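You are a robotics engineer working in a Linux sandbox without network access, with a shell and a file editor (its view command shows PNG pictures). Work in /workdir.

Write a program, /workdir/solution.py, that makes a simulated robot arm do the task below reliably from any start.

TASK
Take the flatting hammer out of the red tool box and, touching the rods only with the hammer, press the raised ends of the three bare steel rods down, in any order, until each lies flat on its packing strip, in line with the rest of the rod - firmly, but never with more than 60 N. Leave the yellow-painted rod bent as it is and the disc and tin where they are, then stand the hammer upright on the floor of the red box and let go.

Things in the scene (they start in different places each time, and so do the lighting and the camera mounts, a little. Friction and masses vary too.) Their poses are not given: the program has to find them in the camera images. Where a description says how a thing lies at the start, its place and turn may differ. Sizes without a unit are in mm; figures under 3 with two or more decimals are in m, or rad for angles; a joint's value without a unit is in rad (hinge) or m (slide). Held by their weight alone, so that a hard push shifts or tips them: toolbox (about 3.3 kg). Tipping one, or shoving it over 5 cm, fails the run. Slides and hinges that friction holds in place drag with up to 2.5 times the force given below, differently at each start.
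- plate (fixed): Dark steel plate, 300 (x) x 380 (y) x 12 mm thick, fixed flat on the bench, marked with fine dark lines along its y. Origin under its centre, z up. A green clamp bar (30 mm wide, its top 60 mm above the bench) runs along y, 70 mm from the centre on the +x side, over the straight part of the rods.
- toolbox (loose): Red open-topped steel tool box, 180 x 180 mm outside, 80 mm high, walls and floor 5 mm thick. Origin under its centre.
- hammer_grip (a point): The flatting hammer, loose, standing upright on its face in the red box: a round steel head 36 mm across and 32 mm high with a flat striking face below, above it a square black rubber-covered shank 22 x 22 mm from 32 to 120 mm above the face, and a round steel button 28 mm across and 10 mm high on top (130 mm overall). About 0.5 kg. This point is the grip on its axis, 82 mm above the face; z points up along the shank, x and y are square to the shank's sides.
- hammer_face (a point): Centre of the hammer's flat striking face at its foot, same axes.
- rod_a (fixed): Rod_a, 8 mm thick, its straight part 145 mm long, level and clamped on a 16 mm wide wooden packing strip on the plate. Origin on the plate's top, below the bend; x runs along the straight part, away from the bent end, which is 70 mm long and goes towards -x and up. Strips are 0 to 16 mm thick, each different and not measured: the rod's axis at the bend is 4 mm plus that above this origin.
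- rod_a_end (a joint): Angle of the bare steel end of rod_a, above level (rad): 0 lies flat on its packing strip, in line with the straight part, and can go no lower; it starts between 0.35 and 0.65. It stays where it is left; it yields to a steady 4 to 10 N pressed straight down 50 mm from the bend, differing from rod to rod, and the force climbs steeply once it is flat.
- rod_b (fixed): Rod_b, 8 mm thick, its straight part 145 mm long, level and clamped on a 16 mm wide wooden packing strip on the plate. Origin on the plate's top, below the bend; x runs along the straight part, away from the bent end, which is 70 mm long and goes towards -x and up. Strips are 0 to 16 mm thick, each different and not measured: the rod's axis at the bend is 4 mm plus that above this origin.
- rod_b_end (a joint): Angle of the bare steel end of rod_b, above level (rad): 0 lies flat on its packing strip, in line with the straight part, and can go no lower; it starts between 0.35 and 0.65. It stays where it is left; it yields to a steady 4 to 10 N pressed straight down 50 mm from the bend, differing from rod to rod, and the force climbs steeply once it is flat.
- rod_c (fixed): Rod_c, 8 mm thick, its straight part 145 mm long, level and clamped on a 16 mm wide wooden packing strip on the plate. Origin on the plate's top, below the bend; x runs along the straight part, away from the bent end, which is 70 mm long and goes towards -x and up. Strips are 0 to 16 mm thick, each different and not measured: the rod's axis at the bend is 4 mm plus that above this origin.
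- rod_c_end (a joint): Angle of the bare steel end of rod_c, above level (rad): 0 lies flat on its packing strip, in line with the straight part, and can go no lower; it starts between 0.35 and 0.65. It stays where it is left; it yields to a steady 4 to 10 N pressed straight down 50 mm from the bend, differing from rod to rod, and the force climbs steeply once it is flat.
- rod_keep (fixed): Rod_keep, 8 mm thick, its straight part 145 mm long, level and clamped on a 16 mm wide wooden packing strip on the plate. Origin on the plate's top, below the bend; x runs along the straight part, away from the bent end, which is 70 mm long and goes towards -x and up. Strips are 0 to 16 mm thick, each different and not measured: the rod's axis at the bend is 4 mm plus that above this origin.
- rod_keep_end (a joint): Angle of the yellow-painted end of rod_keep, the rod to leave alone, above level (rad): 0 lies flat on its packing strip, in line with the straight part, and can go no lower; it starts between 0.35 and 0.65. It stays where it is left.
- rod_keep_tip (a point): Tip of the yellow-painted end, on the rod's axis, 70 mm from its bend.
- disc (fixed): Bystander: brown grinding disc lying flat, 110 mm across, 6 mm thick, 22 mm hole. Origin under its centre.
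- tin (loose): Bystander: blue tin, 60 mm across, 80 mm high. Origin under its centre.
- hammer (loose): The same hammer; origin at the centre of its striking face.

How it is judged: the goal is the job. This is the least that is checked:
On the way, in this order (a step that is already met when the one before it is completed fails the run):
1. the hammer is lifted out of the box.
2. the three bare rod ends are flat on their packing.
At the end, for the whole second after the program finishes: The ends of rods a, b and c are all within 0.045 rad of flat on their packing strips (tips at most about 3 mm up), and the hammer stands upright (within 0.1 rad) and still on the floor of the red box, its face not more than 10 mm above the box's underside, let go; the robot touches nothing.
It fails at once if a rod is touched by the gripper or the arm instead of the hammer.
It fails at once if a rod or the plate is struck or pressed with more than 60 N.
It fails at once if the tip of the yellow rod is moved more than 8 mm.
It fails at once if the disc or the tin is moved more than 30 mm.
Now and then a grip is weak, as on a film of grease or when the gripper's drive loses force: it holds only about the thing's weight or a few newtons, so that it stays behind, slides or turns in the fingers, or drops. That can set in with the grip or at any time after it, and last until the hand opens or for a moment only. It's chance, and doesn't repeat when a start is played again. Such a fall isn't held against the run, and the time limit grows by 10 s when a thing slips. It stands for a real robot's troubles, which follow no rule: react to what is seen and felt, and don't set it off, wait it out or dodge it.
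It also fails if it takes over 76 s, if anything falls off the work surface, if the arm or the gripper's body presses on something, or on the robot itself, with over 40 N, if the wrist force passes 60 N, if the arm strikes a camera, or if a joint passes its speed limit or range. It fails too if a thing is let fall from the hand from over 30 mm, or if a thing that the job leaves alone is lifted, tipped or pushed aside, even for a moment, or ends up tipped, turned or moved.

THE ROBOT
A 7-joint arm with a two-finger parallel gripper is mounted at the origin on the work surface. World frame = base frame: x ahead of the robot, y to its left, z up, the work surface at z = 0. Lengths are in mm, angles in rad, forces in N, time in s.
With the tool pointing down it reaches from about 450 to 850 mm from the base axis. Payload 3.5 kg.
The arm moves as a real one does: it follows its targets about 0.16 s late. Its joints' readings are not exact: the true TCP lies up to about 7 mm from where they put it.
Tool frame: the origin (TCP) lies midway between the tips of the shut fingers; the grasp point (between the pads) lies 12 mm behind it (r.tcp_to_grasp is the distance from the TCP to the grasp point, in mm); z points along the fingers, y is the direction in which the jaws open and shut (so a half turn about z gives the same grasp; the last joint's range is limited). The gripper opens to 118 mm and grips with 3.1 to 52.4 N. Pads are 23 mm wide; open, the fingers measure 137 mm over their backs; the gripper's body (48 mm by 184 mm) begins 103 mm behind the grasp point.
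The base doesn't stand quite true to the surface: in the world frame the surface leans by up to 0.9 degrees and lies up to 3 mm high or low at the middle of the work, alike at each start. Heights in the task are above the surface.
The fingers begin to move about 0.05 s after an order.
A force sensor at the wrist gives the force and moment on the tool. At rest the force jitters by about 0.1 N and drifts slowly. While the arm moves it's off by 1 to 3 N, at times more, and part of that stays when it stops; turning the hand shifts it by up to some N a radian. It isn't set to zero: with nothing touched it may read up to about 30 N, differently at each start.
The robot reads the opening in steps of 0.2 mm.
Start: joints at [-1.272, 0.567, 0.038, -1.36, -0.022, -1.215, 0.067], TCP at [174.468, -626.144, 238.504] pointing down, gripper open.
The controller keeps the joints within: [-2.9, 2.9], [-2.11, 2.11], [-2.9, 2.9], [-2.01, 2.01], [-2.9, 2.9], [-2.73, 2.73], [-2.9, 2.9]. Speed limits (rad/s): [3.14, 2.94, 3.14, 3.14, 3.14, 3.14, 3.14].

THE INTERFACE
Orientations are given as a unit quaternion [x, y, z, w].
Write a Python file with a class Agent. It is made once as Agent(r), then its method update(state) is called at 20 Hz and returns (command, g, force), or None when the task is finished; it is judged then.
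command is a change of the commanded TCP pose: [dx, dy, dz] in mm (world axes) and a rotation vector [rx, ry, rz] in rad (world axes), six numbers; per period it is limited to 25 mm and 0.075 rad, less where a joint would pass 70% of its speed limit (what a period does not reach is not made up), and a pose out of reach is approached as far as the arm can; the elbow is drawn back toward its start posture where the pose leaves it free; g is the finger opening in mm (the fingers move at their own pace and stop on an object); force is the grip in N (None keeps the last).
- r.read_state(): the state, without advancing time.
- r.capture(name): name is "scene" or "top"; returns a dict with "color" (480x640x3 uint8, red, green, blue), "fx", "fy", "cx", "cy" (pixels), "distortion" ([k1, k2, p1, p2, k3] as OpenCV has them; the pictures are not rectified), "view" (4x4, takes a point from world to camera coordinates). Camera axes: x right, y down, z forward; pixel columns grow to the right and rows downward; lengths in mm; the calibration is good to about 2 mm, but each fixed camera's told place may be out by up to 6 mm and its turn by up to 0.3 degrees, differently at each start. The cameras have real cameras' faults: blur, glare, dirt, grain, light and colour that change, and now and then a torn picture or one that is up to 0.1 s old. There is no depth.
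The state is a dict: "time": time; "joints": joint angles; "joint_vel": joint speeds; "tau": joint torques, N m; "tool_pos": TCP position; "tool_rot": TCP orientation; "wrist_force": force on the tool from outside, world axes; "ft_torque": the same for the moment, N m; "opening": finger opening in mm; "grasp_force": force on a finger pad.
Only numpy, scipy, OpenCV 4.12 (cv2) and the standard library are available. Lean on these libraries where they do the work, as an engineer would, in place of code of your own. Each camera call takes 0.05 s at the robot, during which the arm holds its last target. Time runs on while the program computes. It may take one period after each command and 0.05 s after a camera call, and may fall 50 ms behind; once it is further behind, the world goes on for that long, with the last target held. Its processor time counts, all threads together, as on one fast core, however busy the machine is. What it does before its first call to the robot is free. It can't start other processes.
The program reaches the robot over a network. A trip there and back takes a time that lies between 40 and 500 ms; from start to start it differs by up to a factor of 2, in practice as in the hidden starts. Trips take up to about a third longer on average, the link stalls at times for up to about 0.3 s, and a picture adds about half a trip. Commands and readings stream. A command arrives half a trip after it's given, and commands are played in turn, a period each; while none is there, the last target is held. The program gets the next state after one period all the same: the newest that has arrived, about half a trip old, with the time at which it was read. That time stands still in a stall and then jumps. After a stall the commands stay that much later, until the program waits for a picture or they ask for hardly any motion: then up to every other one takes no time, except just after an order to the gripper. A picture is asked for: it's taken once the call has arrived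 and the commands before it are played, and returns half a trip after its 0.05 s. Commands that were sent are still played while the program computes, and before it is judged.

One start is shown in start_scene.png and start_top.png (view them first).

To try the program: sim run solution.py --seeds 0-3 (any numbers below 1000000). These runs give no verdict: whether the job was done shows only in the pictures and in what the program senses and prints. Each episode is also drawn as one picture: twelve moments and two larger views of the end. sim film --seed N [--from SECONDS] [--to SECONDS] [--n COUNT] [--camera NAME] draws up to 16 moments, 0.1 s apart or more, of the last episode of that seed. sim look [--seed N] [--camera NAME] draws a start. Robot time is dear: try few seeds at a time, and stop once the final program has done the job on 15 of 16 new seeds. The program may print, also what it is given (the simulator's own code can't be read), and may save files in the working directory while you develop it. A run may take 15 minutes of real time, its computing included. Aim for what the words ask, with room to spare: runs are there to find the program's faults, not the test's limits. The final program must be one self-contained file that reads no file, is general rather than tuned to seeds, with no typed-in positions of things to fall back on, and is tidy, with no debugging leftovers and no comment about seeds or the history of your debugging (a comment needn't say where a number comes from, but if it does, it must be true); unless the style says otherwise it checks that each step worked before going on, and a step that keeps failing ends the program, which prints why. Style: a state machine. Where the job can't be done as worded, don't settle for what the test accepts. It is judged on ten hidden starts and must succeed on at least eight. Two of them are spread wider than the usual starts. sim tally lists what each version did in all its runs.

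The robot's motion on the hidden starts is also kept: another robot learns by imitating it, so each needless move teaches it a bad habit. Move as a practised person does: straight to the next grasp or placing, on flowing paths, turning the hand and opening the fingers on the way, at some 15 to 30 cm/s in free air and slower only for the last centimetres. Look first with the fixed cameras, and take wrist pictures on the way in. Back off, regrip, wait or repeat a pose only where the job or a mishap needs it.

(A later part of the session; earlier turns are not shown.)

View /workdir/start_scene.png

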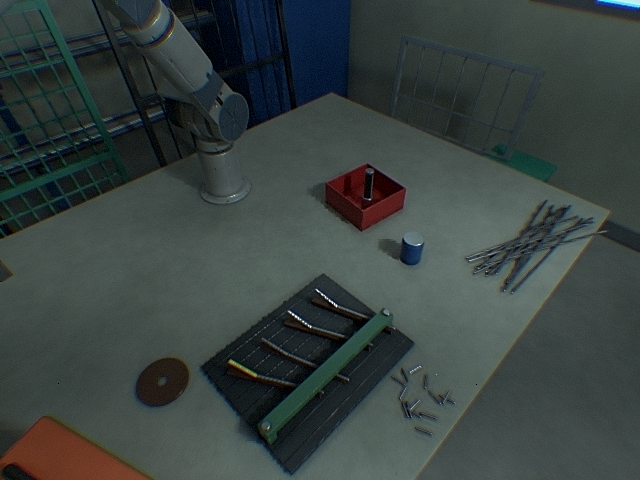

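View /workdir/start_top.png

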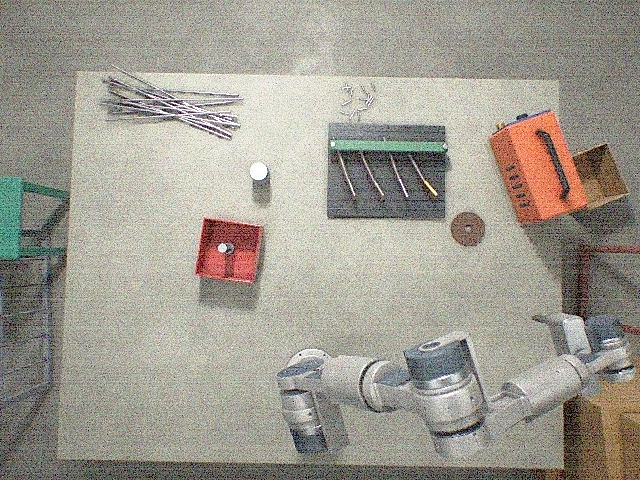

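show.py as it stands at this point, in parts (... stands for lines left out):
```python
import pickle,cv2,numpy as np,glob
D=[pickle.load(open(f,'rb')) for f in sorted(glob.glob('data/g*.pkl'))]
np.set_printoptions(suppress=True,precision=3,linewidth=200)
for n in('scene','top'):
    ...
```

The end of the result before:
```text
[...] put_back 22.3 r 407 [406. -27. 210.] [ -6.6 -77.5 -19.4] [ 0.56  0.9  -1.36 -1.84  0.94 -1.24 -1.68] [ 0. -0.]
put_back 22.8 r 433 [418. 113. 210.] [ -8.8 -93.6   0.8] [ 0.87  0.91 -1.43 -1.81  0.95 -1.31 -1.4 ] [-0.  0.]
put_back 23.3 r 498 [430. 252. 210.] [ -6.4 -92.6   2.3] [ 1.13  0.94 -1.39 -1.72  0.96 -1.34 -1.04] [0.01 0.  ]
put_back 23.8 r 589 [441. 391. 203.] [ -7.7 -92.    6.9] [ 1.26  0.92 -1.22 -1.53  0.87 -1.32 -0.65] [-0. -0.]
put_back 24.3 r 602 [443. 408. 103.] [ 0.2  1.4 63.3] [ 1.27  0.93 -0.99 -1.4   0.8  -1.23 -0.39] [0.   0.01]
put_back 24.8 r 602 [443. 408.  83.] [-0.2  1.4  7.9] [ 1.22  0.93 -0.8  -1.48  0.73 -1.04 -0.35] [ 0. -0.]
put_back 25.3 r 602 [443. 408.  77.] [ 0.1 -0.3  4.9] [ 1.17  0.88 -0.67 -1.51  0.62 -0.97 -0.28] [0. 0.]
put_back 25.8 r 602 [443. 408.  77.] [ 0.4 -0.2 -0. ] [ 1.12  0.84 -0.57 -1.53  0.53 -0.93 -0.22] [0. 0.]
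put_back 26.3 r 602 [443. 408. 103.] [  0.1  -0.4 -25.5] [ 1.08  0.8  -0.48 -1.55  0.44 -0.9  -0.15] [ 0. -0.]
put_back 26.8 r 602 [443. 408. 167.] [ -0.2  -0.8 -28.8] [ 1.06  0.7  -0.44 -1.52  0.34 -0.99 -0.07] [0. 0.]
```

```bash
cd /workdir; cat > solution.py <<'E'
"""Press the three bare rod ends flat with the flatting hammer, then stand it back in its box.

Usual course:   look > reach > grasp > (carry > press) x 3 > put_back > release > inspect
After a slip:   renew_grip on the rod, or recover > put_back > release > grasp
After a drop:   recover > search > reach, or recover > search > pick_up > stand_up > release

Lengths are in mm, angles in rad, forces in N. A pose is (x, y, z, yaw).
"""
import cv2
import numpy as np
from scipy.optimize import least_squares
from scipy.spatial.transform import Rotation

cv2.setNumThreads(1)

# Sizes of the things.
PLATE_SIZE = (300.0, 380.0, 12.0)
BAR_X, BAR_WIDTH, BAR_TOP = 70.0, 30.0, 60.0
BOX_SIZE, BOX_WALL = (180.0, 180.0, 80.0), 5.0
ROD_END, ROD_STRAIGHT, ROD_RADIUS, STRIP_MAX = 70.0, 145.0, 4.0, 16.0
HEAD_RADIUS, HEAD_TOP = 18.0, 32.0
SHANK, SHANK_TOP = 22.0, 120.0
BUTTON_RADIUS, HAMMER_TOP = 14.0, 130.0
FINGER_WIDTH, FINGER_THICKNESS = 23.0, 9.5

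# Cameras.
CAMERAS = ("scene", "top")
COLOUR_FRINGE = {"scene": 0.003, "top": 0.0008}   # the red image is this much too large, blue too small
SEARCH_X, SEARCH_Y = (200.0, 1000.0), (-600.0, 650.0)   # the region ahead of the robot

# Motion.
PERIOD = 0.05
SPEED, HOP_SPEED, ACCEL, TURN_SPEED = 280.0, 200.0, 700.0, 1.1
EASY_RADIUS, WRIST_LENGTH = 470.0, 400.0   # nearer in than this radius the elbow has to swing out
CARRY_HEIGHT = 120.0                       # of the hammer's face, clear of the box and the tin
GRIP_HEIGHT, HIGH_GRIP_HEIGHT = 84.0, 96.0   # of the grasp point above the face
MAX_SAG = 45.0                             # how far the hammer can slide down and still be held
OPEN = 62.0
FIRM_GRIP, LIGHT_GRIP = 50.0, 10.0         # the light grip lets the shank slide at about 20 N
MAX_LOAD = 34.0                            # above what the stiffest rod needs
MAX_TRIES = 3

UP = np.array([0.0, 0.0, 1.0])


class Failure(Exception):
    """A step cannot be done."""


class Slip(Exception):
    """The grip on the hammer has weakened or is lost."""


# ---------------------------------------------------------------- geometry

def unit(angle):
    return np.array([np.cos(angle), np.sin(angle)])


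def level(angle):
    return np.append(unit(angle), 0.0)


def heading(vector):
    return np.arctan2(vector[1], vector[0])


def nearest_turn(angle, wanted, period):
    """The angle, plus the whole number of periods that brings it closest to the wanted one."""
    return angle + period * np.round((wanted - angle) / period)


def at_height(point, z):
    return np.array([point[0], point[1], z])


def place(pose, points):
    """Points given in the frame of a thing at a pose, in the world."""
    c, s = unit(pose[3])
    return np.asarray(points, float) @ np.array([[c, s, 0], [-s, c, 0], [0, 0, 1]]) + pose[:3]


def in_frame(pose, points):
    """World points in the frame of a thing at a pose."""
    return place([0, 0, 0, -pose[3]], points - pose[:3])


def over(pose, size, points):
    """Which of the points are over the footprint of a thing."""
    return (abs(in_frame(pose, points)[..., :2]) < np.array(size[:2]) / 2).all(-1)


def ground(points, plate, box):
    """Height of the bench, the plate or the box's floor under the points."""
    return np.where(over(box, BOX_SIZE, points), box[2] + BOX_WALL,
                    plate[2] + over(plate, PLATE_SIZE, points) * PLATE_SIZE[2])


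def cuboid(size, centre=(0.0, 0.0), base=0.0):
    return np.array([[centre[0] + i * size[0] / 2, centre[1] + j * size[1] / 2, base + k * size[2]]
                     for i in (-1, 1) for j in (-1, 1) for k in (0, 1)])


def cylinder(radius, *heights):
    return np.array([[*(radius * unit(a)), z] for z in heights for a in np.arange(16) * np.pi / 8])


def rod_points(rod, s):
    """Points on a rod's axis in the plate's frame, s from the bend (negative: along the end).

    A rod is (y where it crosses x = 0, yaw, strip thickness, way from there to the bend, angle).
    """
    y, yaw, strip, bend, angle = np.moveaxis(rod, -1, 0)[..., None]
    along = bend + np.where(s < 0, s * np.cos(angle), s)
    z = PLATE_SIZE[2] + strip + ROD_RADIUS + np.maximum(-s, 0) * np.sin(angle)
    return np.stack([along * np.cos(yaw), y + along * np.sin(yaw), z], -1)


def bent_to(rod, angle):
    rod = np.array(rod)
    rod[..., 4] = angle
    return rod


# ---------------------------------------------------------------- pictures

def sample(image, uv):
    """The image's values at an array of pixel positions."""
    flat = np.ascontiguousarray(uv, np.float32).reshape(-1, 2)
    count = len(flat)
    flat = np.pad(flat, ((0, -count % 256), (0, 0))).reshape(-1, 256, 2)
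    values = cv2.remap(image, flat, None, cv2.INTER_LINEAR, borderMode=cv2.BORDER_REPLICATE)
    return values.reshape((-1,) + image.shape[2:])[:count].reshape(uv.shape[:-1] + image.shape[2:])


def smooth(image, sigma):
    return cv2.GaussianBlur(image, (0, 0), sigma)


def search_grid(step, z):
    x, y = np.meshgrid(np.arange(*SEARCH_X, step), np.arange(*SEARCH_Y, step), indexing="ij")
    return np.stack([x, y, np.full_like(x, z)], -1)


def maximise(score, start, spread, low, high, count=300):
    """Cross-entropy search for the parameters with the highest (vectorised) score."""
    rng = np.random.default_rng(0)
    mean, root = np.asarray(start, float), np.diag(spread)
    for _ in range(8):
        trial = np.clip(mean + rng.standard_normal((count, len(mean))) @ root.T, low, high)
        elite = trial[np.argsort(score(trial))[-count // 10:]]
        root = np.linalg.cholesky(np.cov(elite.T) + np.diag((0.1 * np.asarray(spread)) ** 2))
        mean = elite.mean(0)
    return mean, score(mean[None])[0]


def lowest(values, limit):
    """Where the parabola through the values at -1, 0 and 1 is lowest, within the limit."""
    a, b, c = values
    return np.clip(0.5 * (a - c) / max(a - 2 * b + c, 1e-9), -limit, limit)


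class View:
    """Three shots from one camera merged into a clean picture, with the camera's geometry."""

    def __init__(self, name, shots):
        shot = shots[0]
        self.name = name
        self.focal = np.array([shot["fx"], shot["fy"]])
        self.centre = np.array([shot["cx"], shot["cy"]])
        self.distortion = np.asarray(shot["distortion"], float)
        self.told = np.asarray(shot["view"], float)
        self.correct(np.zeros(6))

        # An average that leaves out what is far from the median, such as torn rows.
        a, b, c = frames = [s["color"].astype(np.float32) for s in shots]
        median = np.maximum(np.minimum(a, b), np.minimum(np.maximum(a, b), c))
        rgb = median + sum(np.clip(f - median, -20, 20) for f in frames) / 3
        size = rgb.shape[1::-1]
        for channel, k in ((0, 1 + COLOUR_FRINGE[name]), (2, 1 - COLOUR_FRINGE[name])):
            zoom = np.array([[k, 0, (1 - k) * size[0] / 2], [0, k, (1 - k) * size[1] / 2]])
            rgb[..., channel] = cv2.warpAffine(rgb[..., channel], zoom, size,
                                               flags=cv2.INTER_LINEAR | cv2.WARP_INVERSE_MAP,
                                               borderMode=cv2.BORDER_REPLICATE)
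        bench = sample(rgb, self.project(search_grid(20.0, 0.0))).reshape(-1, 3)
        self.rgb = rgb / np.maximum(np.median(bench, axis=0), 1)   # the bench becomes white
        r, g, b = cv2.split(self.rgb)
        self.grey = 0.3 * r + 0.5 * g + 0.2 * b
        scale = 1 / (smooth(self.grey, 1.0) + 0.15)
        self.green = (g - 0.7 * r - 0.3 * b) * scale
        self.red = (r - 0.5 * (g + b)) * scale

    def correct(self, error):
        """Shift and turn the camera from its told pose."""
        self.error = np.array(error)
        self.rot = Rotation.from_rotvec(self.error[3:]).as_matrix() @ self.told[:3, :3]
        self.eye = -self.told[:3, :3].T @ self.told[:3, 3] + self.error[:3]

    def project(self, points):
        cam = (points - self.eye) @ self.rot.T
        xy = cam[..., :2] / cam[..., 2:]
        if self.distortion.any():
            xy = cv2.projectPoints(cam.reshape(-1, 3), np.zeros(3), np.zeros(3), np.eye(3),
                                   self.distortion)[0].reshape(xy.shape)
        return xy * self.focal + self.centre


# ---------------------------------------------------------------- plate and box

def find_rectangle(evidence, grid, size, yaws, margin):
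    """Contrast and pose of the rectangle that stands out most from a band around it."""
    step = grid[1, 0, 0] - grid[0, 0, 0]
    n = int((np.hypot(*size) / 2 + 1.5 * margin) / step)
    u, v = np.meshgrid(*[np.arange(-n, n + 1) * step] * 2, indexing="ij")
    found = []
    for yaw in yaws:
        c, s = unit(yaw)
        outside = np.maximum(abs(c * u + s * v) - size[0] / 2, abs(c * v - s * u) - size[1] / 2)
        inner, band = outside < 0, (outside >= 0) & (outside < margin)
        kernel = (inner / inner.sum() - band / band.sum()).astype(np.float32)
        _, peak, _, (j, i) = cv2.minMaxLoc(cv2.filter2D(evidence, -1, kernel))
        found.append((peak, np.array([*grid[i, j, :2], 0.0, yaw])))
    return max(found, key=lambda f: f[0])


def rough_plate(views):
    """The plate's pose from its green bar; most of the dark plate lies on the bar's -x side."""
    grid = search_grid(8.0, BAR_TOP)
    green = sum(np.clip(sample(cv2.blur(v.green, (3, 3)), v.project(grid)), 0, 0.25) for v in views)
    contrast, bar = find_rectangle(green, grid, (BAR_WIDTH, PLATE_SIZE[1]), np.arange(36) * np.pi / 36, 20.0)
    if contrast < 0.05:
        raise Failure("the green clamp bar is not in the pictures")
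    spots = [[x, y, PLATE_SIZE[2]] for x in range(-130, -20, 10) for y in range(-160, 170, 20)]
    poses = [np.array([*(bar[:2] - BAR_X * unit(yaw)), 0.0, yaw]) for yaw in (bar[3], bar[3] - np.pi)]
    return min(poses, key=lambda p: sum(np.median(sample(v.grey, v.project(place(p, spots)))) for v in views))


def rough_box(views):
    grid = search_grid(8.0, 0.7 * BOX_SIZE[2])
    red = np.minimum(*[np.clip(sample(cv2.blur(v.red, (3, 3)), v.project(grid)), 0, 0.4) for v in views])
    contrast, pose = find_rectangle(red, grid, BOX_SIZE[:2], np.arange(-6, 6) * np.pi / 24, 30.0)
    if contrast < 0.04:
        raise Failure("the red box is not in the pictures")
    return pose


def outline_edges(view, image, corners, pose, reach):
    """Measure the outline of a convex solid that is brighter in the image than its surroundings.

    Returns points on the solid, the outline's normals there and the edge's place along those.
    """
    uv = view.project(place(pose, corners))
    hull = cv2.convexHull(uv.astype(np.float32), returnPoints=False)[:, 0]
    points, normals = [], []
    for i, j in zip(hull, np.roll(hull, -1)):
        along = uv[j] - uv[i]
        length = np.hypot(*along)
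        if length > 7:
            t = np.linspace(3 / length, 1 - 3 / length, int(length / 4) + 1)[:, None]
            normal = np.array([along[1], -along[0]]) / length
            points.append(corners[i] + t * (corners[j] - corners[i]))
            normals.append(np.tile(normal * np.sign(normal @ (uv[i] - uv.mean(0))), (len(t), 1)))
    points, normals = np.vstack(points), np.vstack(normals)
    at = view.project(place(pose, points))
    steps = np.arange(-reach - 1.5, reach + 1.51, 0.25)
    line = at[:, None] + steps[:, None] * normals[:, None]
    side = normals[:, None, ::-1] * [1, -1]
    profile = sum(sample(image, line + k * side) for k in (-1.5, -0.5, 0.5, 1.5))
    fall = cv2.GaussianBlur(profile[:, :-8] - profile[:, 8:], (5, 1), 0)
    peak, strength = fall.argmax(1), fall.max(1)
    good = (strength > 0.4 * np.median(strength)) & (peak > 0) & (peak < fall.shape[1] - 1)
    return points[good], normals[good], ((at * normals).sum(1) + steps[4:-4][peak])[good]


def survey(views):
    """Poses of the plate and the box, fitted to their outlines in both views.

    Each camera's pose error, and the swelling of each outline by blur, are fitted along with them.
    """
    start = np.concatenate([rough_plate(views), rough_box(views), np.zeros(18)])
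    spread = np.array([1e3, 1e3, 3, 10] * 2 + ([3.0] * 3 + [0.002] * 3) * 2 + [0.3, 1.0, 0.3] * 2)
    bar = cuboid((BAR_WIDTH, PLATE_SIZE[1], 10.0), (BAR_X, 0.0), BAR_TOP - 10.0)
    plate, box = slice(0, 4), slice(4, 8)
    solids = []
    for v in views:
        solids += [(v, -np.log(np.maximum(v.grey, 0) + 0.1), cuboid(PLATE_SIZE), plate),
                   (v, v.green, bar, plate),
                   (v, 0.3 * np.minimum(v.red, 0.5) - v.rgb[..., 1], cuboid(BOX_SIZE), box)]

    def misfits(p):
        for view, error in zip(views, p[8:20].reshape(2, 6)):
            view.correct(error)
        return np.concatenate([(view.project(place(p[pose], points)) * normals).sum(1) + swell - seen
                               for (view, _, _, pose), (points, normals, seen), swell in zip(solids, edges, p[20:])])

    fit = start
    for reach in (9.0, 5.0, 3.0, 2.0):
        edges = [outline_edges(v, image, corners, fit[pose], reach) for v, image, corners, pose in solids]
        weight = 0.7 / np.sqrt(1 + (misfits(fit) / (0.35 * reach)) ** 2)
        fit = least_squares(lambda p: np.concatenate([misfits(p) * weight, (p - start) / spread]),
                            fit, x_scale=np.minimum(spread, 3), method="lm").x
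        left = misfits(fit)
    if np.median(abs(left)) > 0.8:
        raise Failure("the outlines of the plate and the box do not fit the pictures")
    return fit[plate], fit[box]


# ---------------------------------------------------------------- rods

class PlateMap:
    """A view redrawn in the plate's frame, with rods, strips and yellow paint brought out."""

    STEP, HEIGHT, CORNER = 1.5, 28.0, np.array([-165.0, -210.0])
    GLINT = 0.6 * ROD_RADIUS * UP   # the bright line runs along a rod's upper side

    def __init__(self, view, plate):
        self.eye = in_frame(plate, view.eye)
        x, y = np.meshgrid(*[np.arange(c, -c, self.STEP) for c in self.CORNER])
        grid = np.stack([x, y, np.full_like(x, self.HEIGHT)], -1)
        r, g, b = cv2.split(smooth(sample(view.rgb, view.project(place(plate, grid))), 1.0))
        among_rods = (x > -100) & (x < 25) & (abs(y) < 160)
        ridge, brown = self.stand_out(r + g + b, 6), self.stand_out(smooth(r - g, 1.0), 12)
        self.ridge = np.tanh(ridge / max(np.percentile(ridge[among_rods], 97), 0.01))
        self.brown = np.clip(brown / max(np.percentile(brown[among_rods], 95), 0.005), 0, 1)
        self.yellow = self.stand_out(0.4 * r + 0.6 * g - b, 12)

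    @staticmethod
    def stand_out(image, gap):
        """Contrast to both sides along the plate's y, so that the plate's own lines drop out."""
        return image - 0.5 * (np.roll(image, gap, 0) + np.roll(image, -gap, 0))

    def mean(self, image, points):
        scale = (self.HEIGHT - self.eye[2]) / (points[..., 2:] - self.eye[2])
        on_map = self.eye[:2] + (points[..., :2] - self.eye[:2]) * scale
        return sample(image, (on_map - self.CORNER) / self.STEP).mean(-1)

    def brightness(self, rods, s):
        return self.mean(self.ridge, rod_points(rods, s) + self.GLINT)

    def score(self, rods):
        """A bright ridge along the rod but not past its tip, and the brown strip ending under it."""
        length = 32 - rods[:, 3]   # of the straight part that the clamp bar does not hide
        strip = rod_points(bent_to(rods, 0), np.array([10, 5, 0, -10, -15, -20]) - ROD_END) - ROD_RADIUS * UP
        return (self.brightness(rods, np.linspace(2 - ROD_END, -2, 14))
                + length / ROD_END * (self.brightness(rods, np.linspace(2, length, 12, axis=-1)) - 0.2)
                - 0.2 * np.maximum(self.brightness(rods, -ROD_END - np.array([4, 8, 12])), 0)
                + 0.15 * (self.mean(self.brown, strip[:, :3]) - self.mean(self.brown, strip[:, 3:])))


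def find_rods(views, plate):
    """The four rods in order along the plate's y, and the index of the yellow one."""
    scene, top = maps = [PlateMap(v, plate) for v in views]
    lines = np.stack(np.meshgrid(np.arange(-170, 171, 3.0), np.arange(-0.8, 0.81, 0.06), [2.0, 8.0, 14.0],
                                 [0.0], [0.0]), -1).reshape(-1, 5)
    votes = scene.brightness(lines, np.linspace(-25, 35, 10)) + top.brightness(lines, np.linspace(-70, 45, 16))
    rods = []
    for _ in range(4):
        line = lines[votes.argmax()]
        gap = lines[:, 0] - line[0]
        gap_at_end = gap - 50 * (np.tan(lines[:, 1]) - np.tan(line[1]))
        votes[(abs(gap) < 30) | (abs(gap_at_end) < 25) | (gap * gap_at_end < 0)] = -np.inf
        fits = [maximise(lambda r: (scene.score(r) + top.score(r)) / 2, [*line[:3], bend, 0.5],
                         [2.5, 0.04, 4.0, 10.0, 0.1], [-200, -1, 0, -90, 0.3], [200, 1, STRIP_MAX + 2, 10, 0.7])
                for bend in (-50.0, -25.0)]
        rod, quality = max(fits, key=lambda f: f[1])
        if quality < 0.55:
            raise Failure("fewer than four rods are in the pictures")
        rods.append(rod)
    rods = np.array(sorted(rods, key=lambda r: r[0]))
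    yellow = sum(m.mean(m.yellow, rod_points(rods, np.linspace(-62, -8, 12))) for m in maps)
    if np.diff(np.sort(yellow))[-1] < 0.08:
        raise Failure("the yellow rod cannot be told from the others")
    return rods, int(yellow.argmax())


def looks_raised(plate_map, rod):
    """Whether a rod's end shows clearly better at some raised angle than lying flat."""
    angles = np.append(0.0, np.arange(0.2, 0.7, 0.05))
    seen = plate_map.brightness(bent_to(np.tile(rod, (len(angles), 1)), angles), np.linspace(2 - ROD_END, -35, 10))
    return seen[1:].max() > max(seen[0], 0.2) + 0.3


# ---------------------------------------------------------------- hammer

class HammerPatch:
    """The pixels around a standing hammer, to compare with drawings of it."""

    FINE = 4   # drawn pixels per picture pixel
    HEAD = [cylinder(HEAD_RADIUS, 0, HEAD_TOP), cylinder(HEAD_RADIUS, HEAD_TOP)]
    SIDE = cuboid((0, SHANK, SHANK_TOP - HEAD_TOP), (SHANK / 2, 0), HEAD_TOP)
    BUTTON = [cylinder(BUTTON_RADIUS, SHANK_TOP, HAMMER_TOP), cylinder(BUTTON_RADIUS, HAMMER_TOP)]

    def __init__(self, view, foot):
        self.view = view
        hull = view.project(foot + cylinder(HEAD_RADIUS + 3, HEAD_TOP - 6, HAMMER_TOP - 6))
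        self.corner = np.floor(hull.min(0)).astype(int) - 4
        self.size = np.ceil(hull.max(0)).astype(int) + 5 - self.corner
        mask = np.zeros(self.size[::-1], np.uint8)
        cv2.fillConvexPoly(mask, cv2.convexHull(np.round(hull - self.corner).astype(np.int32)), 1)
        self.mask = mask > 0
        v, u = np.nonzero(self.mask)
        self.seen = sample(view.grey, np.stack([u, v], -1) + self.corner)
        u, v = (u - u.mean()) / u.std(), (v - v.mean()) / v.std()
        self.backdrop = np.stack([np.ones_like(u), u, v, u * v, u * u, v * v], -1)

    def misfit(self, pose):
        """What is left when each visible surface of the drawing gets its best-fitting shade."""
        sides = [place([0, 0, 0, turn], self.SIDE) for turn in np.arange(4) * np.pi / 2
                 if level(pose[3] + turn) @ (self.view.eye - pose[:3]) > SHANK / 2]
        parts = self.HEAD + sides + self.BUTTON
        labels = np.zeros(self.size[::-1] * self.FINE, np.uint8)
        for k, part in enumerate(parts):
            uv = (self.view.project(place(pose, part)) - self.corner + 0.5) * self.FINE - 0.5
            cv2.fillConvexPoly(labels, cv2.convexHull(np.round(uv * 16).astype(np.int32)), k + 1, shift=4)
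        cover = np.eye(len(parts) + 1, dtype=np.float32)[labels]
        cover = cover.reshape(self.size[1], self.FINE, self.size[0], self.FINE, -1).mean((1, 3))
        cover = smooth(cover, 0.55)[self.mask]
        basis = np.hstack([cover[:, :1] * self.backdrop, cover[:, 1:]])
        shades = np.linalg.solve(basis.T @ basis + 1e-3 * np.eye(basis.shape[1]), basis.T @ self.seen)
        return np.log(np.mean((basis @ shades - self.seen) ** 2) + 1e-6)


def fit_standing_hammer(views, foot):
    """Pose of a hammer that stands within a few mm of a point; the yaw is that of a shank side."""
    yaws = np.arange(12) * np.pi / 24
    total, poses = 0, []
    for view in views:
        patch = HammerPatch(view, foot)
        pose = np.append(foot, 0.0)
        for step in (2.5, 1.0):
            for way in heading(view.eye - foot) + np.array([np.pi / 2, 0]):
                shift = np.append(level(way), 0) * step
                pose = pose + shift * lowest([patch.misfit(pose + k * shift) for k in (-1, 0, 1)], 1.5)
            misfits = np.array([patch.misfit(np.append(pose[:3], yaw)) for yaw in yaws])
            pose[3] = yaws[misfits.argmin()]
        total = total + misfits
        poses.append(pose)
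    k = total.argmin()
    yaw = (k + lowest(total[np.arange(k - 1, k + 2) % len(yaws)], 1.0)) * yaws[1]
    return np.append(np.average(poses, axis=0, weights=(0.2, 0.8))[:3], yaw)


def box_floor(box):
    span = np.arange(-70, 70.1, 2.0)
    return place(box, np.stack(np.meshgrid(span, span, [BOX_WALL]), -1).reshape(-1, 3))


def redness_behind(view, box, feet):
    """For hammers stood at the feet: how much of the box's red shows at points up the shank."""
    red = smooth(view.red, 1.5)
    shank = np.outer([45, 65, 85, 105, 125], UP)
    return sample(red, view.project(feet[:, None] + shank)) / np.median(sample(red, view.project(box_floor(box) + 60 * UP)))


def stands_in_box(scene, box, foot):
    """Whether the oblique view shows a dark upright shank close to a point of the box's floor."""
    feet = box_floor(box)
    feet = feet[np.hypot(*(feet - foot).T[:2]) < 14]
    dark = sample(smooth(scene.grey, 1.0), scene.project(feet[:, None] + np.outer([60, 80, 100], UP))).max(1) < 0.8
    return bool((dark & (redness_behind(scene, box, feet).max(1) < 0.55)).any())


def find_hammer(views, box):
    """Pose of the hammer standing in the box: it hides the red, and its button shines upward."""
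    scene, top = views
    feet = box_floor(box)
    button = sample(smooth(top.rgb[..., 1], 2.5), top.project(feet + HAMMER_TOP * UP))
    foot = feet[(button - sum(redness_behind(v, box, feet).mean(1) for v in views)).argmax()]
    if not stands_in_box(scene, box, foot):
        raise Failure("no hammer stands in the box")
    return fit_standing_hammer(views, foot)


def without_hammer(view, hammer):
    """The view's colours with the standing hammer painted over."""
    mask = np.zeros(view.grey.shape, np.uint8)
    outline = view.project(hammer[:3] + cylinder(HEAD_RADIUS + 5, 0, HAMMER_TOP))
    cv2.fillConvexPoly(mask, cv2.convexHull(np.round(outline).astype(np.int32)), 1)
    picture = np.clip(view.rgb * 180, 0, 255).astype(np.uint8)
    return cv2.inpaint(picture, mask, 3, cv2.INPAINT_TELEA) / np.float32(180)


def change(before, after):
    """How clearly each pixel differs (0 to 1) between two pictures, broad changes of light aside."""
    ratio = np.log((smooth(after, 0.8) + 0.15) / (smooth(before, 0.8) + 0.15))
    broad = cv2.medianBlur(cv2.resize(ratio, None, fx=1 / 16, fy=1 / 16, interpolation=cv2.INTER_AREA), 5)
    ratio -= cv2.resize(broad, ratio.shape[1::-1])
    size = np.sqrt((ratio ** 2).mean(2)) + abs(ratio[..., 0] - ratio[..., 1])
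    return np.tanh(size / (0.2 + 2 * np.median(size)))


# Probes of a hammer's picture: (along the axis, across it, weight of change, weight of brightness).
PROBES = np.array([(s, w, 1.0, 1.0) for s in (5, 16, 27) for w in (-12, 0, 12)]
                  + [(s, w, 0.8, -0.8) for s in range(40, 111, 14) for w in (-5, 5)]
                  + [(125, w, 1.0, 0.3) for w in (-6, 6)]
                  + [(s, k * w, -0.6, 0.0) for k in (-1, 1) for s, w in
                     ((-9, 8), (8, 27), (26, 27), (48, 21), (72, 21), (96, 21), (120, 22), (140, 6))])
# Its edges: (along the axis, across it, step over the edge along, step across).
EDGES = np.array([(s, k * HEAD_RADIUS, 0, 3) for s in range(4, 32, 8) for k in (-1, 1)]
                 + [(s, k * 12, 0, 3) for s in (42, 60, 78, 96, 112, 125) for k in (-1, 1)]
                 + [(s, w, 3, 0) for s in (0, HEAD_TOP, SHANK_TOP, HAMMER_TOP) for w in (-7, 0, 7)])


def find_fallen_hammer(backdrops, views, plate, box, near):
    """Centre of the face and direction of the axis of a hammer that fell near a point."""
    changes = [change(backdrop, view.rgb) for backdrop, view in zip(backdrops, views)]

    def axes(guesses):
        """A guess is (the head's x, y and height off the ground, heading, slope)."""
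        way, slope = guesses[:, 3], guesses[:, 4]
        axis = np.stack([*(unit(way) * np.cos(slope)), np.sin(slope)], -1)
        head = guesses[:, :3] + np.outer(ground(guesses[:, :3], plate, box) + HEAD_RADIUS, UP)
        return head - HEAD_TOP / 2 * axis, axis

    def score(guesses, with_edges=True):
        face, axis = axes(guesses)
        end = face + HAMMER_TOP * axis
        propped = over(box, np.add(BOX_SIZE, 40), end) | over(plate, PLATE_SIZE, end) | (axis[:, 2] > 0.97)
        total = -0.004 * guesses[:, 2] - 0.01 * ~propped * np.maximum(end[:, 2] - 25, 0)
        for view, changed in zip(views, changes):
            across = np.cross(axis, face - view.eye)
            frame = np.stack([axis, across / np.linalg.norm(across, axis=1, keepdims=True)], 1)
            uv = view.project(face[:, None] + PROBES[:, :2] @ frame)
            new, light = sample(changed, uv), np.clip(sample(view.grey, uv), 0.2, 0.8) - 0.5
            total += (new @ PROBES[:, 2] + (light * (0.3 + new)) @ PROBES[:, 3]) / 20
            if with_edges:
                a, b = (sample(view.rgb, view.project(face[:, None] + (EDGES[:, :2] + k * EDGES[:, 2:]) @ frame))
                        for k in (-1, 1))
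                total += 1.5 * np.tanh(abs(a - b).mean(-1) / 0.4).mean(-1)
        return total

    span = np.arange(-260, 261, 10.0)
    spots = np.stack(np.meshgrid(near[0] + span, near[1] + span, [25.0]), -1).reshape(-1, 3)
    stir = np.minimum(*[k * sample(cv2.blur(c, (9, 9)), v.project(spots)) for k, v, c in zip((3, 1), views, changes)])
    turns = [(k * np.pi / 12, slope) for k in range(24) for slope in (0.0, 0.6)] + [(0.0, np.pi / 2)]
    guesses = np.array([(x, y, 2.0, *turn) for x, y, _ in spots[np.argsort(stir)[-350:]] for turn in turns])
    scores = score(guesses, with_edges=False)
    fits = []
    for _ in range(10):
        guess = guesses[scores.argmax()]
        alike = (np.hypot(*(guesses - guess).T[:2]) < 35) & (np.cos(guesses[:, 3] - guess[3]) > 0.5)
        scores[alike] = -np.inf
        fits.append(maximise(score, guess, [6, 6, 6, 0.15, 0.2], [-np.inf, -np.inf, 0, -np.inf, -0.4],
                             [np.inf, np.inf, 40, np.inf, 2.0], count=200))
    best, quality = max(fits, key=lambda f: f[1])
    if quality < 1.6:
        raise Failure("the dropped hammer is not in the pictures")
    face, axis = axes(best[None])
    return face[0], axis[0]


# ---------------------------------------------------------------- motion

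def route(points, speed, end_speed, blend):
    """Points one period apart on a path with rounded corners, speeding up and braking gently."""
    points = np.array(points, float)
    t = np.linspace(0, 1, 12)[:, None]
    path = [points[:1]]
    for a, b, c, cut in zip(points, points[1:], points[2:], np.broadcast_to(blend, len(points) - 2)):
        p, q = (b + (e - b) * min(cut / max(np.linalg.norm(e - b), 1e-6), 0.5) for e in (a, c))
        path.append((1 - t) ** 2 * p + 2 * t * (1 - t) * b + t ** 2 * q)
    path = np.vstack(path + [points[-1:]])
    way = np.append(0, np.cumsum(np.linalg.norm(np.diff(path, axis=0), axis=1)))
    marks, v = [0.0], 0.0
    while marks[-1] < way[-1]:
        v = min(speed, v + ACCEL * PERIOD, np.sqrt(end_speed ** 2 + ACCEL * (way[-1] - marks[-1])))
        marks.append(min(way[-1], marks[-1] + v * PERIOD))
    return np.stack([np.interp(marks, way, axis) for axis in path.T], -1)


def hand_rotation(attitude):
    """The tool points down with its x at a yaw, and leans about the jaws' axis, wrist towards +x."""
    yaw, lean = attitude
    return Rotation.from_euler("ZYX", [yaw, lean, np.pi])


class Agent:
    """Each state is a generator that yields commands and returns the next state."""

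    def __init__(self, r):
        self.robot = r
        self.history = []
        self.opening, self.force = None, FIRM_GRIP
        self.target = self.attitude = None   # commanded grasp point and (yaw, lean)
        self.guarding = False                # whether a slip interrupts the present state
        self.grip_height = GRIP_HEIGHT
        self.sag = 0.0                       # how much lower than thought the hammer may hang
        self.tries = {}
        self.phase = self.look
        self.commands = self.run()

    def update(self, state):
        self.state = state
        self.history.append(state)
        return next(self.commands, None)

    def run(self):
        self.target, self.opening = self.position(), self.state["opening"]
        self.attitude = np.array([heading(Rotation.from_quat(self.state["tool_rot"]).apply([1, 0, 0])), 0.0])
        while self.phase:
            try:
                self.phase = yield from self.phase()
            except Slip:
                self.phase = self.recover
            except Failure as why:
                print(f"Stopped in state '{self.phase.__name__}': {why}.")
                return
        print("Done: three rods pressed flat, the hammer stands in the box.")

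    def attempt(self, trouble):
        """Note a trouble; too many of a kind end the program."""
        self.tries[trouble] = self.tries.get(trouble, 0) + 1
        print(f"{self.state['time']:.1f} s: {trouble}")
        if self.tries[trouble] > MAX_TRIES:
            raise Failure(f"{trouble}, again and again")

    # ------------------------------------------------------------ senses

    def position(self):
        along_fingers = Rotation.from_quat(self.state["tool_rot"]).apply(UP)
        return self.state["tool_pos"] - self.robot.tcp_to_grasp * along_fingers

    def upward_force(self, periods=1):
        return np.median([s["wrist_force"][2] for s in self.history[-periods:]])

    def hand_empty(self):
        return self.state["opening"] < 0.6 * SHANK

    def grip_weak(self):
        return all(s["grasp_force"] < 0.85 * FIRM_GRIP for s in self.history[-2:])

    def view(self, name):
        return View(name, [self.robot.capture(name) for _ in range(3)])

    def corrected_view(self, name):
        view = self.view(name)
        view.correct(self.camera_errors[name])
        return view

    # ------------------------------------------------------------ movements

    def tcp(self):
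        return self.target + self.robot.tcp_to_grasp * hand_rotation(self.attitude).apply(UP)

    def step(self, target, attitude=None):
        """One period of motion."""
        tcp, rotation = self.tcp(), hand_rotation(self.attitude)
        self.target = np.array(target)
        if attitude is not None:
            self.attitude = np.array(attitude)
        turn = (hand_rotation(self.attitude) * rotation.inv()).as_rotvec()
        yield np.concatenate([self.tcp() - tcp, turn]), self.opening, self.force
        if self.guarding and (self.hand_empty() or self.force == FIRM_GRIP and self.grip_weak()):
            raise Slip

    def hold(self, seconds, until=lambda: False):
        """Stay put for a time or until something is so; returns whether it is."""
        for _ in range(round(seconds / PERIOD)):
            if until():
                return True
            yield from self.step(self.target)
        return until()

    def move(self, points, attitude=None, speed=SPEED, end_speed=10.0, blend=45.0):
        """Travel through the points in one flowing motion, turning the hand on the way."""
        start = self.attitude
        turn = np.zeros(2) if attitude is None else attitude - start
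        path = route([self.target, *points], speed, end_speed, blend)
        periods = max(len(path) - 1, int(1.9 * np.hypot(*turn) / TURN_SPEED / PERIOD), 1)
        for share in np.arange(1, periods + 1) / periods:
            point = [np.interp(share * (len(path) - 1), np.arange(len(path)), axis) for axis in path.T]
            u = min(share / 0.8, 1.0)
            yield from self.step(point, start + turn * u * u * (3 - 2 * u))

    def arrive(self):
        if not (yield from self.hold(2.0, lambda: np.linalg.norm(self.position() - self.target) < 5)):
            raise Failure("the arm does not get to its target")

    def lower_until_touch(self, lowest_z, speed, zero):
        """Sink until something pushes back; returns whether it did."""
        while self.upward_force(2) - zero < 3.5:
            z = self.position()[2]
            if z < lowest_z or self.target[2] < lowest_z - 8:
                return False
            yield from self.step(at_height(self.target, self.sink(z, speed)))
        yield from self.step(at_height(self.target, self.position()[2] + 0.5))
        return True

    def sink(self, z, speed):
        """The next target height; it never runs far ahead of the arm, also when the link stalls."""
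        return max(self.target[2] - speed * PERIOD, min(self.target[2], z - 2.5 - 0.35 * speed))

    def close(self):
        """Grip firmly; returns whether the shank is between the pads."""
        self.opening, self.force = 0.0, FIRM_GRIP
        yield from self.hold(1.5, lambda: self.hand_empty() or self.state["grasp_force"] > 0.9 * FIRM_GRIP)
        yield from self.hold(0.1)
        return not self.hand_empty() and self.state["opening"] < 1.5 * SHANK

    def open(self, width):
        self.guarding, self.opening = False, width
        if not (yield from self.hold(2.0, lambda: self.state["opening"] > min(width - 3, 40))):
            raise Failure("the fingers do not open")

    # ------------------------------------------------------------ plans

    def rod_line(self, index):
        """A rod's bend, the height of its tip above that and the level direction out to the tip."""
        rod = self.rods[index]
        bend = place(self.plate, rod_points(rod, np.zeros(1))[0])
        return bend, ROD_END * np.sin(rod[4]), -level(self.plate[3] + rod[1])

    def over_tip(self, index, rise):
        """The grasp point that puts the face on a rod's tip when that is raised by a height.

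        The tip stays just outside the face's centre, so the two hardly slide on each other.
        """
        bend, _, out = self.rod_line(index)
        reach = np.sqrt(ROD_END ** 2 - rise ** 2) - 8 + 0.1 * rise
        return bend + reach * out + (rise + ROD_RADIUS + self.grip_height) * UP

    def plan_work(self):
        """Hand attitude for pressing: jaws across the rods, leaning out if they are near the base."""
        nearest = min(np.hypot(*p[:2]) for p in [self.hammer, self.box] + [self.over_tip(i, 0) for i in self.todo])
        lean = np.clip((EASY_RADIUS - nearest) / WRIST_LENGTH, 0, 0.35)
        return np.array([self.plate[3] + self.rods[:, 1].mean(), lean])

    def finger_room(self, grip, yaw, opening):
        """Least room between the open fingers at a grasp point and the box's walls, the bar or a rod."""
        along = np.linspace(-1, 1, 90)[:, None]
        half = (BOX_SIZE[0] - BOX_WALL) / 2
        rim = [place([0, 0, 0, k * np.pi / 2], along * [0, half, 0] + [half, 0, BOX_SIZE[2]]) for k in range(4)]
        bar = [along * [0, PLATE_SIZE[1] / 2, 0] + [BAR_X + x, 0, BAR_TOP] for x in (-12, 0, 12)]
        rods = rod_points(self.rods, np.linspace(-ROD_END, ROD_STRAIGHT, 70))
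        things = np.vstack([place(self.box, np.vstack(rim)), place(self.plate, np.vstack([*bar, *rods]))])
        x, y, z = in_frame(np.append(grip, yaw), things).T
        gaps = [abs(x) - FINGER_WIDTH / 2, abs(abs(y) - (opening + FINGER_THICKNESS) / 2) - FINGER_THICKNESS / 2,
                -z - self.robot.tcp_to_grasp]
        return np.linalg.norm(np.maximum(gaps, 0), axis=0).min() - ROD_RADIUS

    def way_over(self, goal, height):
        """Waypoints up to a height, across and down to a goal."""
        return [at_height(self.target, height), at_height(goal, height), goal]

    # ------------------------------------------------------------ the usual states

    def look(self):
        views = [self.view(name) for name in CAMERAS]
        try:
            self.plate, self.box = survey(views)
            self.rods, yellow = find_rods(views, self.plate)
            self.hammer = find_hammer(views, self.box)
        except Failure as why:
            self.attempt(str(why))
            yield from self.hold(0.3)
            return self.look
        self.camera_errors = {v.name: v.error for v in views}
        self.first_sight = views, self.hammer
        self.bare = [i for i in range(4) if i != yellow]
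        self.todo = sorted(self.bare, key=lambda i: np.linalg.norm(self.rod_line(i)[0] - self.box[:3]))
        self.work_attitude = self.plan_work()
        return self.reach

    def reach(self):
        """Bring the open fingers around the shank of the standing hammer."""
        foot = self.hammer[:3]
        yaw = nearest_turn(self.hammer[3], self.work_attitude[0], np.pi / 2)
        roomy = self.finger_room(foot + GRIP_HEIGHT * UP, yaw, OPEN) > 10
        self.grip_height = GRIP_HEIGHT if roomy else HIGH_GRIP_HEIGHT
        grip = foot + self.grip_height * UP
        above = foot + (HAMMER_TOP + 100) * UP
        middle = (self.target + above) / 2
        if np.hypot(*(self.target - foot)[:2]) < 5:
            points, blend = [grip], 0
        elif np.hypot(*middle[:2]) < EASY_RADIUS and np.linalg.norm(self.target - above) > 500:
            middle[:2] = (EASY_RADIUS + 110) * unit(heading(middle))   # swing around the base
            points, blend = [middle, above, grip], (400, 60)
        else:
            points, blend = [above, grip], 60
        self.opening = OPEN
        yield from self.move(points, np.array([yaw, self.work_attitude[1]]), blend=blend)
        yield from self.arrive()
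        return self.grasp

    def grasp(self):
        self.unloaded = self.upward_force(4)
        if not (yield from self.close()):
            self.attempt("the fingers missed the shank")
            return self.search
        self.guarding, self.sag = True, 0.0
        return self.carry

    def carry(self):
        """Take the hammer to just above the next rod's tip."""
        index = self.todo[0]
        start = self.over_tip(index, self.rod_line(index)[1]) + (10 + self.sag) * UP
        if over(self.plate, PLATE_SIZE, self.target):
            low, high = np.sort(in_frame(self.plate, np.array([self.target, start]))[:, 1])
            tips = rod_points(self.rods, np.array([-ROD_END]))[:, 0]
            passed = tips[(tips[:, 1] > low - 45) & (tips[:, 1] < high + 45)]
            height, speed = self.plate[2] + passed[:, 2].max() + 30, HOP_SPEED
        else:
            height, speed = CARRY_HEIGHT, SPEED
        points = self.way_over(start, height + self.grip_height + self.sag)
        yield from self.move(points, self.work_attitude, speed, end_speed=35, blend=35)
        return self.press

    def press(self):
        """Follow the tip down its arc until the force climbs above the level at which the rod yields."""
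        index = self.todo[0]
        rise = self.rod_line(index)[1]
        flat = stop = self.over_tip(index, 0)[2]
        deepest = flat - (self.grip_height - self.robot.tcp_to_grasp - HEAD_TOP) - 12
        zero, began = self.upward_force(12), self.state["time"]
        touched, weak, trace = False, False, []
        self.guarding = False   # a weak grip is renewed at the bottom, where the hammer is supported
        while True:
            z, load = self.position()[2], self.upward_force() - zero
            weak = weak or self.grip_weak()
            if self.hand_empty() or weak and z > flat + rise + 8 and not touched:
                raise Slip
            if not touched and self.upward_force(2) - zero > 3 and z < flat + rise + self.sag + 10:
                touched, stop = True, max(z - rise + 2, flat - 6)
            trace.append((z, load))
            yielding = [f for height, f in trace if 2 < height - z < 10]
            limit = MAX_LOAD
            if len(yielding) >= 4 and abs(z - stop) < 8:
                limit = np.clip(np.median(yielding) + 12, 22, MAX_LOAD)
            if load > limit:
                break
            if z < deepest or self.state["time"] - began > 15:
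                raise Failure("the hammer finds no rod to press")
            speed = np.clip(7 + 2.5 * (self.target[2] - stop - 2), 7, 35)
            if z < stop - 8 and load < 14:
                speed = 10   # the shank slides up through the fingers until they rest on the head
            goal = self.sink(z, speed)
            yield from self.step(at_height(self.over_tip(index, np.clip(goal - stop, 0, rise)), goal))
        yield from self.step(at_height(self.target, z + 1))
        self.rods[index] = bent_to(self.rods[index], 0)
        self.todo.pop(0)
        slid_up = z < min(flat, stop) - 9
        if slid_up or z > flat + 9:
            self.grip_height += z - flat
        self.sag = 0.0
        if slid_up or weak:
            return self.renew_grip
        self.guarding = True
        return self.carry if self.todo else self.put_back

    def put_back(self):
        """Stand the hammer on the box's floor, with a light grip that limits the force."""
        inside = over(self.box, np.subtract(BOX_SIZE, 70), self.target)
        self.hammer = np.append(at_height(self.target if inside else self.box, self.box[2] + BOX_WALL), self.attitude[0])
        rest = self.hammer[:3] + self.grip_height * UP
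        start = rest + (6 + self.sag) * UP
        if not inside:
            yield from self.move(self.way_over(start, CARRY_HEIGHT + self.grip_height + self.sag), end_speed=20)
        elif self.target[2] > start[2]:
            yield from self.move([start], end_speed=20)
        self.force = LIGHT_GRIP
        zero = self.upward_force(20)
        if self.sag:
            yield from self.move([rest + 4 * UP], speed=70)
        if not (yield from self.lower_until_touch(self.hammer[2] + HEAD_TOP, 18, zero)):
            raise Failure("the hammer does not meet the box's floor")
        return self.release

    def release(self):
        yield from self.open(OPEN - 8)
        if self.todo:
            self.grip_height = min(max(self.position()[2] - self.hammer[2], GRIP_HEIGHT), HIGH_GRIP_HEIGHT)
            attitude = np.array([self.attitude[0], self.work_attitude[1]])
            yield from self.move([at_height(self.target, self.hammer[2] + self.grip_height)], attitude)
            yield from self.arrive()
            return self.grasp
        yield from self.move([at_height(self.target, self.hammer[2] + HAMMER_TOP + 45)])
        return self.inspect

    def inspect(self):
        """See that the rods lie flat and the hammer stands."""
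        yield from self.hold(0.1)
        scene = self.corrected_view("scene")
        plate_map = PlateMap(scene, self.plate)
        self.todo = [i for i in self.bare if looks_raised(plate_map, self.rods[i])]
        for i in self.todo:
            self.attempt("a rod is still raised")
            self.rods[i] = bent_to(self.rods[i], 0.6)
        if not stands_in_box(scene, self.box, self.hammer[:3]):
            self.attempt("the hammer does not stand")
            return self.search
        return self.reach if self.todo else None

    # ------------------------------------------------------------ states after a mishap

    def renew_grip(self):
        """Open a little and grip again while the hammer stands on the flattened rod."""
        self.attempt("the hammer slid while pressing")
        yield from self.hold(0.2)
        yield from self.open(SHANK + 9)
        if not (yield from self.close()):
            return self.search
        self.guarding = True
        return self.carry if self.todo else self.put_back

    def recover(self):
        """Stop and feel what is left of the grip."""
        self.guarding = False
        self.attempt("the grip gave way")
        yield from self.hold(0.3, self.hand_empty)
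        if self.hand_empty():
            return self.search
        self.sag, self.force = MAX_SAG, FIRM_GRIP
        if self.grip_weak() or not self.todo:
            return self.put_back
        self.guarding = True
        return self.carry

    def search(self):
        """Find the hammer that left the hand."""
        self.guarding, self.opening = False, OPEN
        near = self.position()
        if over(self.box, np.add(BOX_SIZE, 120), near):
            yield from self.move([at_height(self.target, max(self.target[2], HAMMER_TOP + 70))])
            yield from self.hold(0.2)
            if stands_in_box(self.corrected_view("scene"), self.box, self.hammer[:3]):
                return self.reach if self.todo else self.inspect
        # Swing out of the top camera's way, to the side on which the arm hides the least.
        aside = heading(near) + (0.7 if near[1] < 120 else -0.9)
        yield from self.move([at_height(self.target, 260), at_height(560 * level(aside), 260)], np.array([aside, 0.0]))
        yield from self.hold(0.2)
        views = [self.corrected_view(name) for name in CAMERAS]
        first_views, first_hammer = self.first_sight
        backdrops = [without_hammer(v, first_hammer) for v in first_views]
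        face, axis = find_fallen_hammer(backdrops, views, self.plate, self.box, near)
        if axis[2] < 0.95:
            self.fallen = face, axis
            return self.pick_up
        foot = face + HAMMER_TOP / 2 * axis
        self.hammer = fit_standing_hammer(views, at_height(foot, ground(foot, self.plate, self.box)))
        return self.reach

    def pick_up(self):
        """Grip the lying hammer from above, across the shank and as far from the head as there is room."""
        face, axis = self.fallen
        yaw = nearest_turn(heading(axis), heading(face), np.pi)
        options = []
        for s in np.arange(104, 63, -4.0):
            grip = face + s * axis
            ends = np.array([grip + k * 12 * axis + j * 28 * level(yaw + np.pi / 2) for k in (-1, 1) for j in (-1, 1)])
            grip[2] = max(grip[2] - 2, ground(ends, self.plate, self.box).max() + self.robot.tcp_to_grasp + 4)
            for opening in (56.0, 48.0, 40.0):
                room = self.finger_room(grip, yaw, opening)
                options.append((min(room, 9) + 0.08 * s + 0.1 * opening, room, s, grip, opening))
        _, room, s, grip, self.opening = max(options, key=lambda o: o[0])
        if room < 2:
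            raise Failure("the fingers cannot get at the dropped hammer without touching a rod or the box")
        yield from self.move([at_height(grip, 200), grip + 12 * UP], np.array([yaw, 0.0]), end_speed=15)
        yield from self.arrive()
        yield from self.lower_until_touch(grip[2] + 1, 12, self.upward_force(3))
        yield from self.step(at_height(self.target, self.position()[2]))
        self.unloaded = self.upward_force(3)
        if not (yield from self.close()):
            self.attempt("the fingers missed the shank")
            yield from self.open(48.0)
            return self.search
        self.grip_height = s
        return self.stand_up

    def stand_up(self):
        """Lay the hammer along the box's diagonal and raise it about its head, the shank turning in the pads."""
        axis = self.fallen[1]
        slope, length = max(np.arcsin(axis[2]), 0.0), self.grip_height
        yaw = nearest_turn(self.box[3] + np.pi / 4, heading(self.box), np.pi / 2)
        way = level(heading(axis) + yaw - self.attitude[0])
        edge = self.box[:3] + BOX_WALL * UP - 25 * way   # where the face's rim meets the floor

        def grip_at(angle):
            c, s = unit(angle)
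            return edge + (length * c - HEAD_RADIUS * s) * way + (length * s + HEAD_RADIUS * c) * UP

        height = CARRY_HEIGHT + grip_at(slope)[2]
        self.guarding = True
        yield from self.move([at_height(self.target, height)], end_speed=60)
        yield from self.move([at_height(grip_at(slope), height)], np.array([yaw, 0.0]))
        zero = self.upward_force(10)
        yield from self.move([grip_at(slope) + 16 * UP], end_speed=15)
        yield from self.arrive()
        yield from self.lower_until_touch(grip_at(slope)[2] + 2, 12, zero)
        self.force = 5.0
        yield from self.hold(0.2)
        arc = np.linspace(slope, np.pi / 2, 12)
        yield from self.move([grip_at(a) - 8 * np.sin(a) ** 2 * UP for a in arc[1:]], speed=90)
        yield from self.arrive()
        self.hammer = np.append(edge - HEAD_RADIUS * way, yaw)
        return self.release
E
cat > dev.py <<'E'


import pickle
_A = Agent
class Rec:
    def __init__(s,r): s.r=r;s.tcp_to_grasp=r.tcp_to_grasp;s.shots=[]
    def capture(s,n): c=s.r.capture(n);s.shots.append(c);return c
class Agent(_A):
    def __init__(self, r):
        _A.__init__(self, Rec(r)); self.log=[]; self.t_ph=0; self.last=None; self.n={}
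    def fault(self, st, out): return out
    def sense(self, st): return st
    def dump(self):
        fn='logs/p%d.pkl'%abs(self.robot.shots[0]['view'][0,3]*100)
        pickle.dump(self.log,open(fn,'wb')); pickle.dump(self.robot.shots,open(fn+'.shots','wb')); return fn
    def update(self, st):
        try: out=_A.update(self, self.sense(st))
        except Exception:
            print(self.dump()); raise
        ph=self.phase.__name__ if self.phase else 'end'
        if ph!=self.last:
            self.last=ph; self.t_ph=st['time']; self.n[ph]=self.n.get(ph,0)+1
        self.log.append((ph,st,self.tcp()))
        if out is None:
            L=self.log
            print(self.dump(),' '.join('%s %.1f'%(L[k][0],L[k][1]['time']) for k in range(len(L)) if k==0 or L[k][0]!=L[k-1][0]))
            J=np.array([l[1]['joints'] for l in L]); print('lean %.2f j3 %.2f j4 %.2f j7 %.2f'%(getattr(self,'work_attitude',[0,0])[1],abs(J[:,2]).max(),abs(J[:,3]).max(),abs(J[:,6]).max()),'grip',round(self.grip_height))
            return None
        if len(self.log)%200==0: self.dump()
        return self.fault(st,out)
E
cat > run.sh <<'E'
#!/bin/bash
cat solution.py dev.py $2 > exp.py; sim run exp.py --seeds $1 | grep -v "drawn\|printed" | sed 's/(forces smoothed.*limit)//'
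E
chmod +x run.sh; rm logs/*
cat > t6.py <<'E'
import pickle,glob,time
from solution import *
np.set_printoptions(suppress=True,precision=2,linewidth=220)
S=[]
for f in sorted(glob.glob('data/g*.pkl')):
    d=pickle.load(open(f,'rb'));S.append((f,d['scene']+d['top']))
for f in sorted(glob.glob('drops/*')): S.append((f,pickle.load(open(f,'rb'))[0]))
for f,sh in S:
    t=time.process_time();V=[View('scene',sh[:3]),View('top',sh[3:6])]
    try:
        pl,bx=survey(V);rods,y=find_rods(V,pl);h=find_hammer(V,bx)
    except Failure as e: print(f,e);continue
    t=time.process_time()-t
    m=PlateMap(V[0],pl);feet=box_floor(bx);feet=feet[np.hypot(*(feet-h[:3]).T[:2])<14]
    o=''
    if len(sh)>6:
        A=[View('scene',sh[6:9]),View('top',sh[9:12])]
        for a,b in zip(A,V): a.correct(b.error)
        p=pickle.load(open(f,'rb'))[1]
        o=(stands_in_box(A[0],bx,h[:3]),*find_fallen_hammer([without_hammer(v,h) for v in V],A,pl,bx,p))
    print(f,'%.2f'%t,[int(looks_raised(m,r)) for r in rods],'red %.2f'%redness_behind(V[0],bx,feet).max(1).min(),'dark %.2f'%sample(smooth(V[0].grey,1),V[0].project(feet[:,None]+np.outer([60,80,100],UP))).max(1).min(),o)
E
OMP_NUM_THREADS=1 python3 t6.py
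```

```text
data/g000.pkl 0.36 [1, 1, 1, 1] red 0.03 dark 0.20 
data/g001.pkl 0.38 [1, 1, 1, 1] red 0.20 dark 0.30 
data/g002.pkl 0.35 [1, 1, 1, 1] red -0.00 dark 0.10 
data/g003.pkl 0.36 [1, 1, 1, 1] red 0.11 dark 0.21 
data/g004.pkl 0.38 [1, 1, 1, 1] red 0.08 dark 0.27 
data/g005.pkl 0.37 [1, 1, 1, 1] red 0.03 dark 0.30 
data/g006.pkl 0.36 [1, 1, 1, 1] red -0.03 dark 0.19 
data/g007.pkl 0.36 [1, 1, 1, 1] red 0.03 dark 0.19 
data/g008.pkl 0.37 [1, 1, 1, 1] red -0.00 dark 0.15 
data/g009.pkl 0.37 [1, 1, 1, 1] red 0.16 dark 0.30 
data/g010.pkl 0.36 [1, 1, 1, 1] red 0.05 dark 0.25 
data/g011.pkl 0.36 [1, 1, 1, 1] red 0.12 dark 0.21 
data/g012.pkl 0.37 [1, 1, 1, 1] red 0.04 dark 0.35 
data/g013.pkl 0.37 [1, 1, 1, 1] red 0.01 dark 0.22 
data/g014.pkl 0.37 [1, 1, 1, 1] red 0.03 dark 0.18 
data/g015.pkl 0.37 [1, 1, 1, 1] red 0.15 dark 0.26 
data/g016.pkl 0.38 [1, 1, 1, 1] red 0.09 dark 0.40 
data/g017.pkl 0.37 [1, 1, 1, 1] red 0.02 dark 0.12 
data/g018.pkl 0.36 [1, 1, 1, 1] red 0.10 dark 0.21 
data/g019.pkl 0.36 [1, 1, 1, 1] red 0.19 dark 0.25 
data/g020.pkl 0.37 [1, 1, 1, 1] red 0.13 dark 0.14 
data/g021.pkl 0.36 [1, 1, 1, 1] red 0.13 dark 0.38 
data/g022.pkl 0.38 [1, 1, 1, 1] red -0.01 dark 0.09 
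data/g023.pkl 0.38 [1, 1, 1, 1] red -0.04 dark 0.02 
drops/d54664.pkl 0.37 [1, 1, 1, 1] red 0.11 dark 0.10 (False, array([402.91, 444.22,  19.91]), array([0.44, 0.86, 0.27]))
drops/d55316.pkl 0.38 [1, 1, 1, 1] red 0.04 dark 0.42 (False, array([458.54, 215.29,  11.11]), array([-0.09, -0.72,  0.69]))
drops/d55340.pkl 0.37 [1, 1, 1, 1] red 0.03 dark 0.18 (False, array([450.11,  84.38,  18.68]), array([-0.07, -0.99,  0.12]))
drops/d56898.pkl 0.38 [1, 1, 1, 1] red 0.04 dark 0.16 (False, array([523.61,  27.2 ,  33.49]), array([0.75, 0.61, 0.25]))
drops/d59374.pkl 0.38 [1, 1, 1, 1] red 0.05 dark 0.34 (False, array([599.1 , 319.6 ,  21.94]), array([-0.5 ,  0.87, -0.02]))
drops/d59376.pkl 0.36 [1, 1, 1, 1] red 0.03 dark 0.05 (False, array([547.34, 114.82,  21.26]), array([-0.62, -0.78, -0.09]))
drops/d61406.pkl 0.37 [1, 1, 1, 1] red 0.02 dark 0.09 (False, array([446.78,   8.64,  47.25]), array([ 0.28, -0.96, -0.09]))
drops/d61803.pkl fewer than four rods are in the pictures
drops/d61883.pkl 0.38 [1, 1, 1, 1] red 0.04 dark 0.18 (False, array([488.71, 134.89,  21.52]), array([ 0.04, -1.  , -0.  ]))
drops/d62550.pkl 0.36 [1, 1, 1, 1] red 0.08 dark 0.20 (False, array([ 411.72, -190.48,   32.83]), array([ 0.06, -1.  , -0.06]))
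drops/d62601.pkl 0.37 [1, 1, 1, 1] red 0.13 dark 0.11 (False, array([513.  , 201.61,  30.23]), array([ 0.18, -0.96, -0.2 ]))
```

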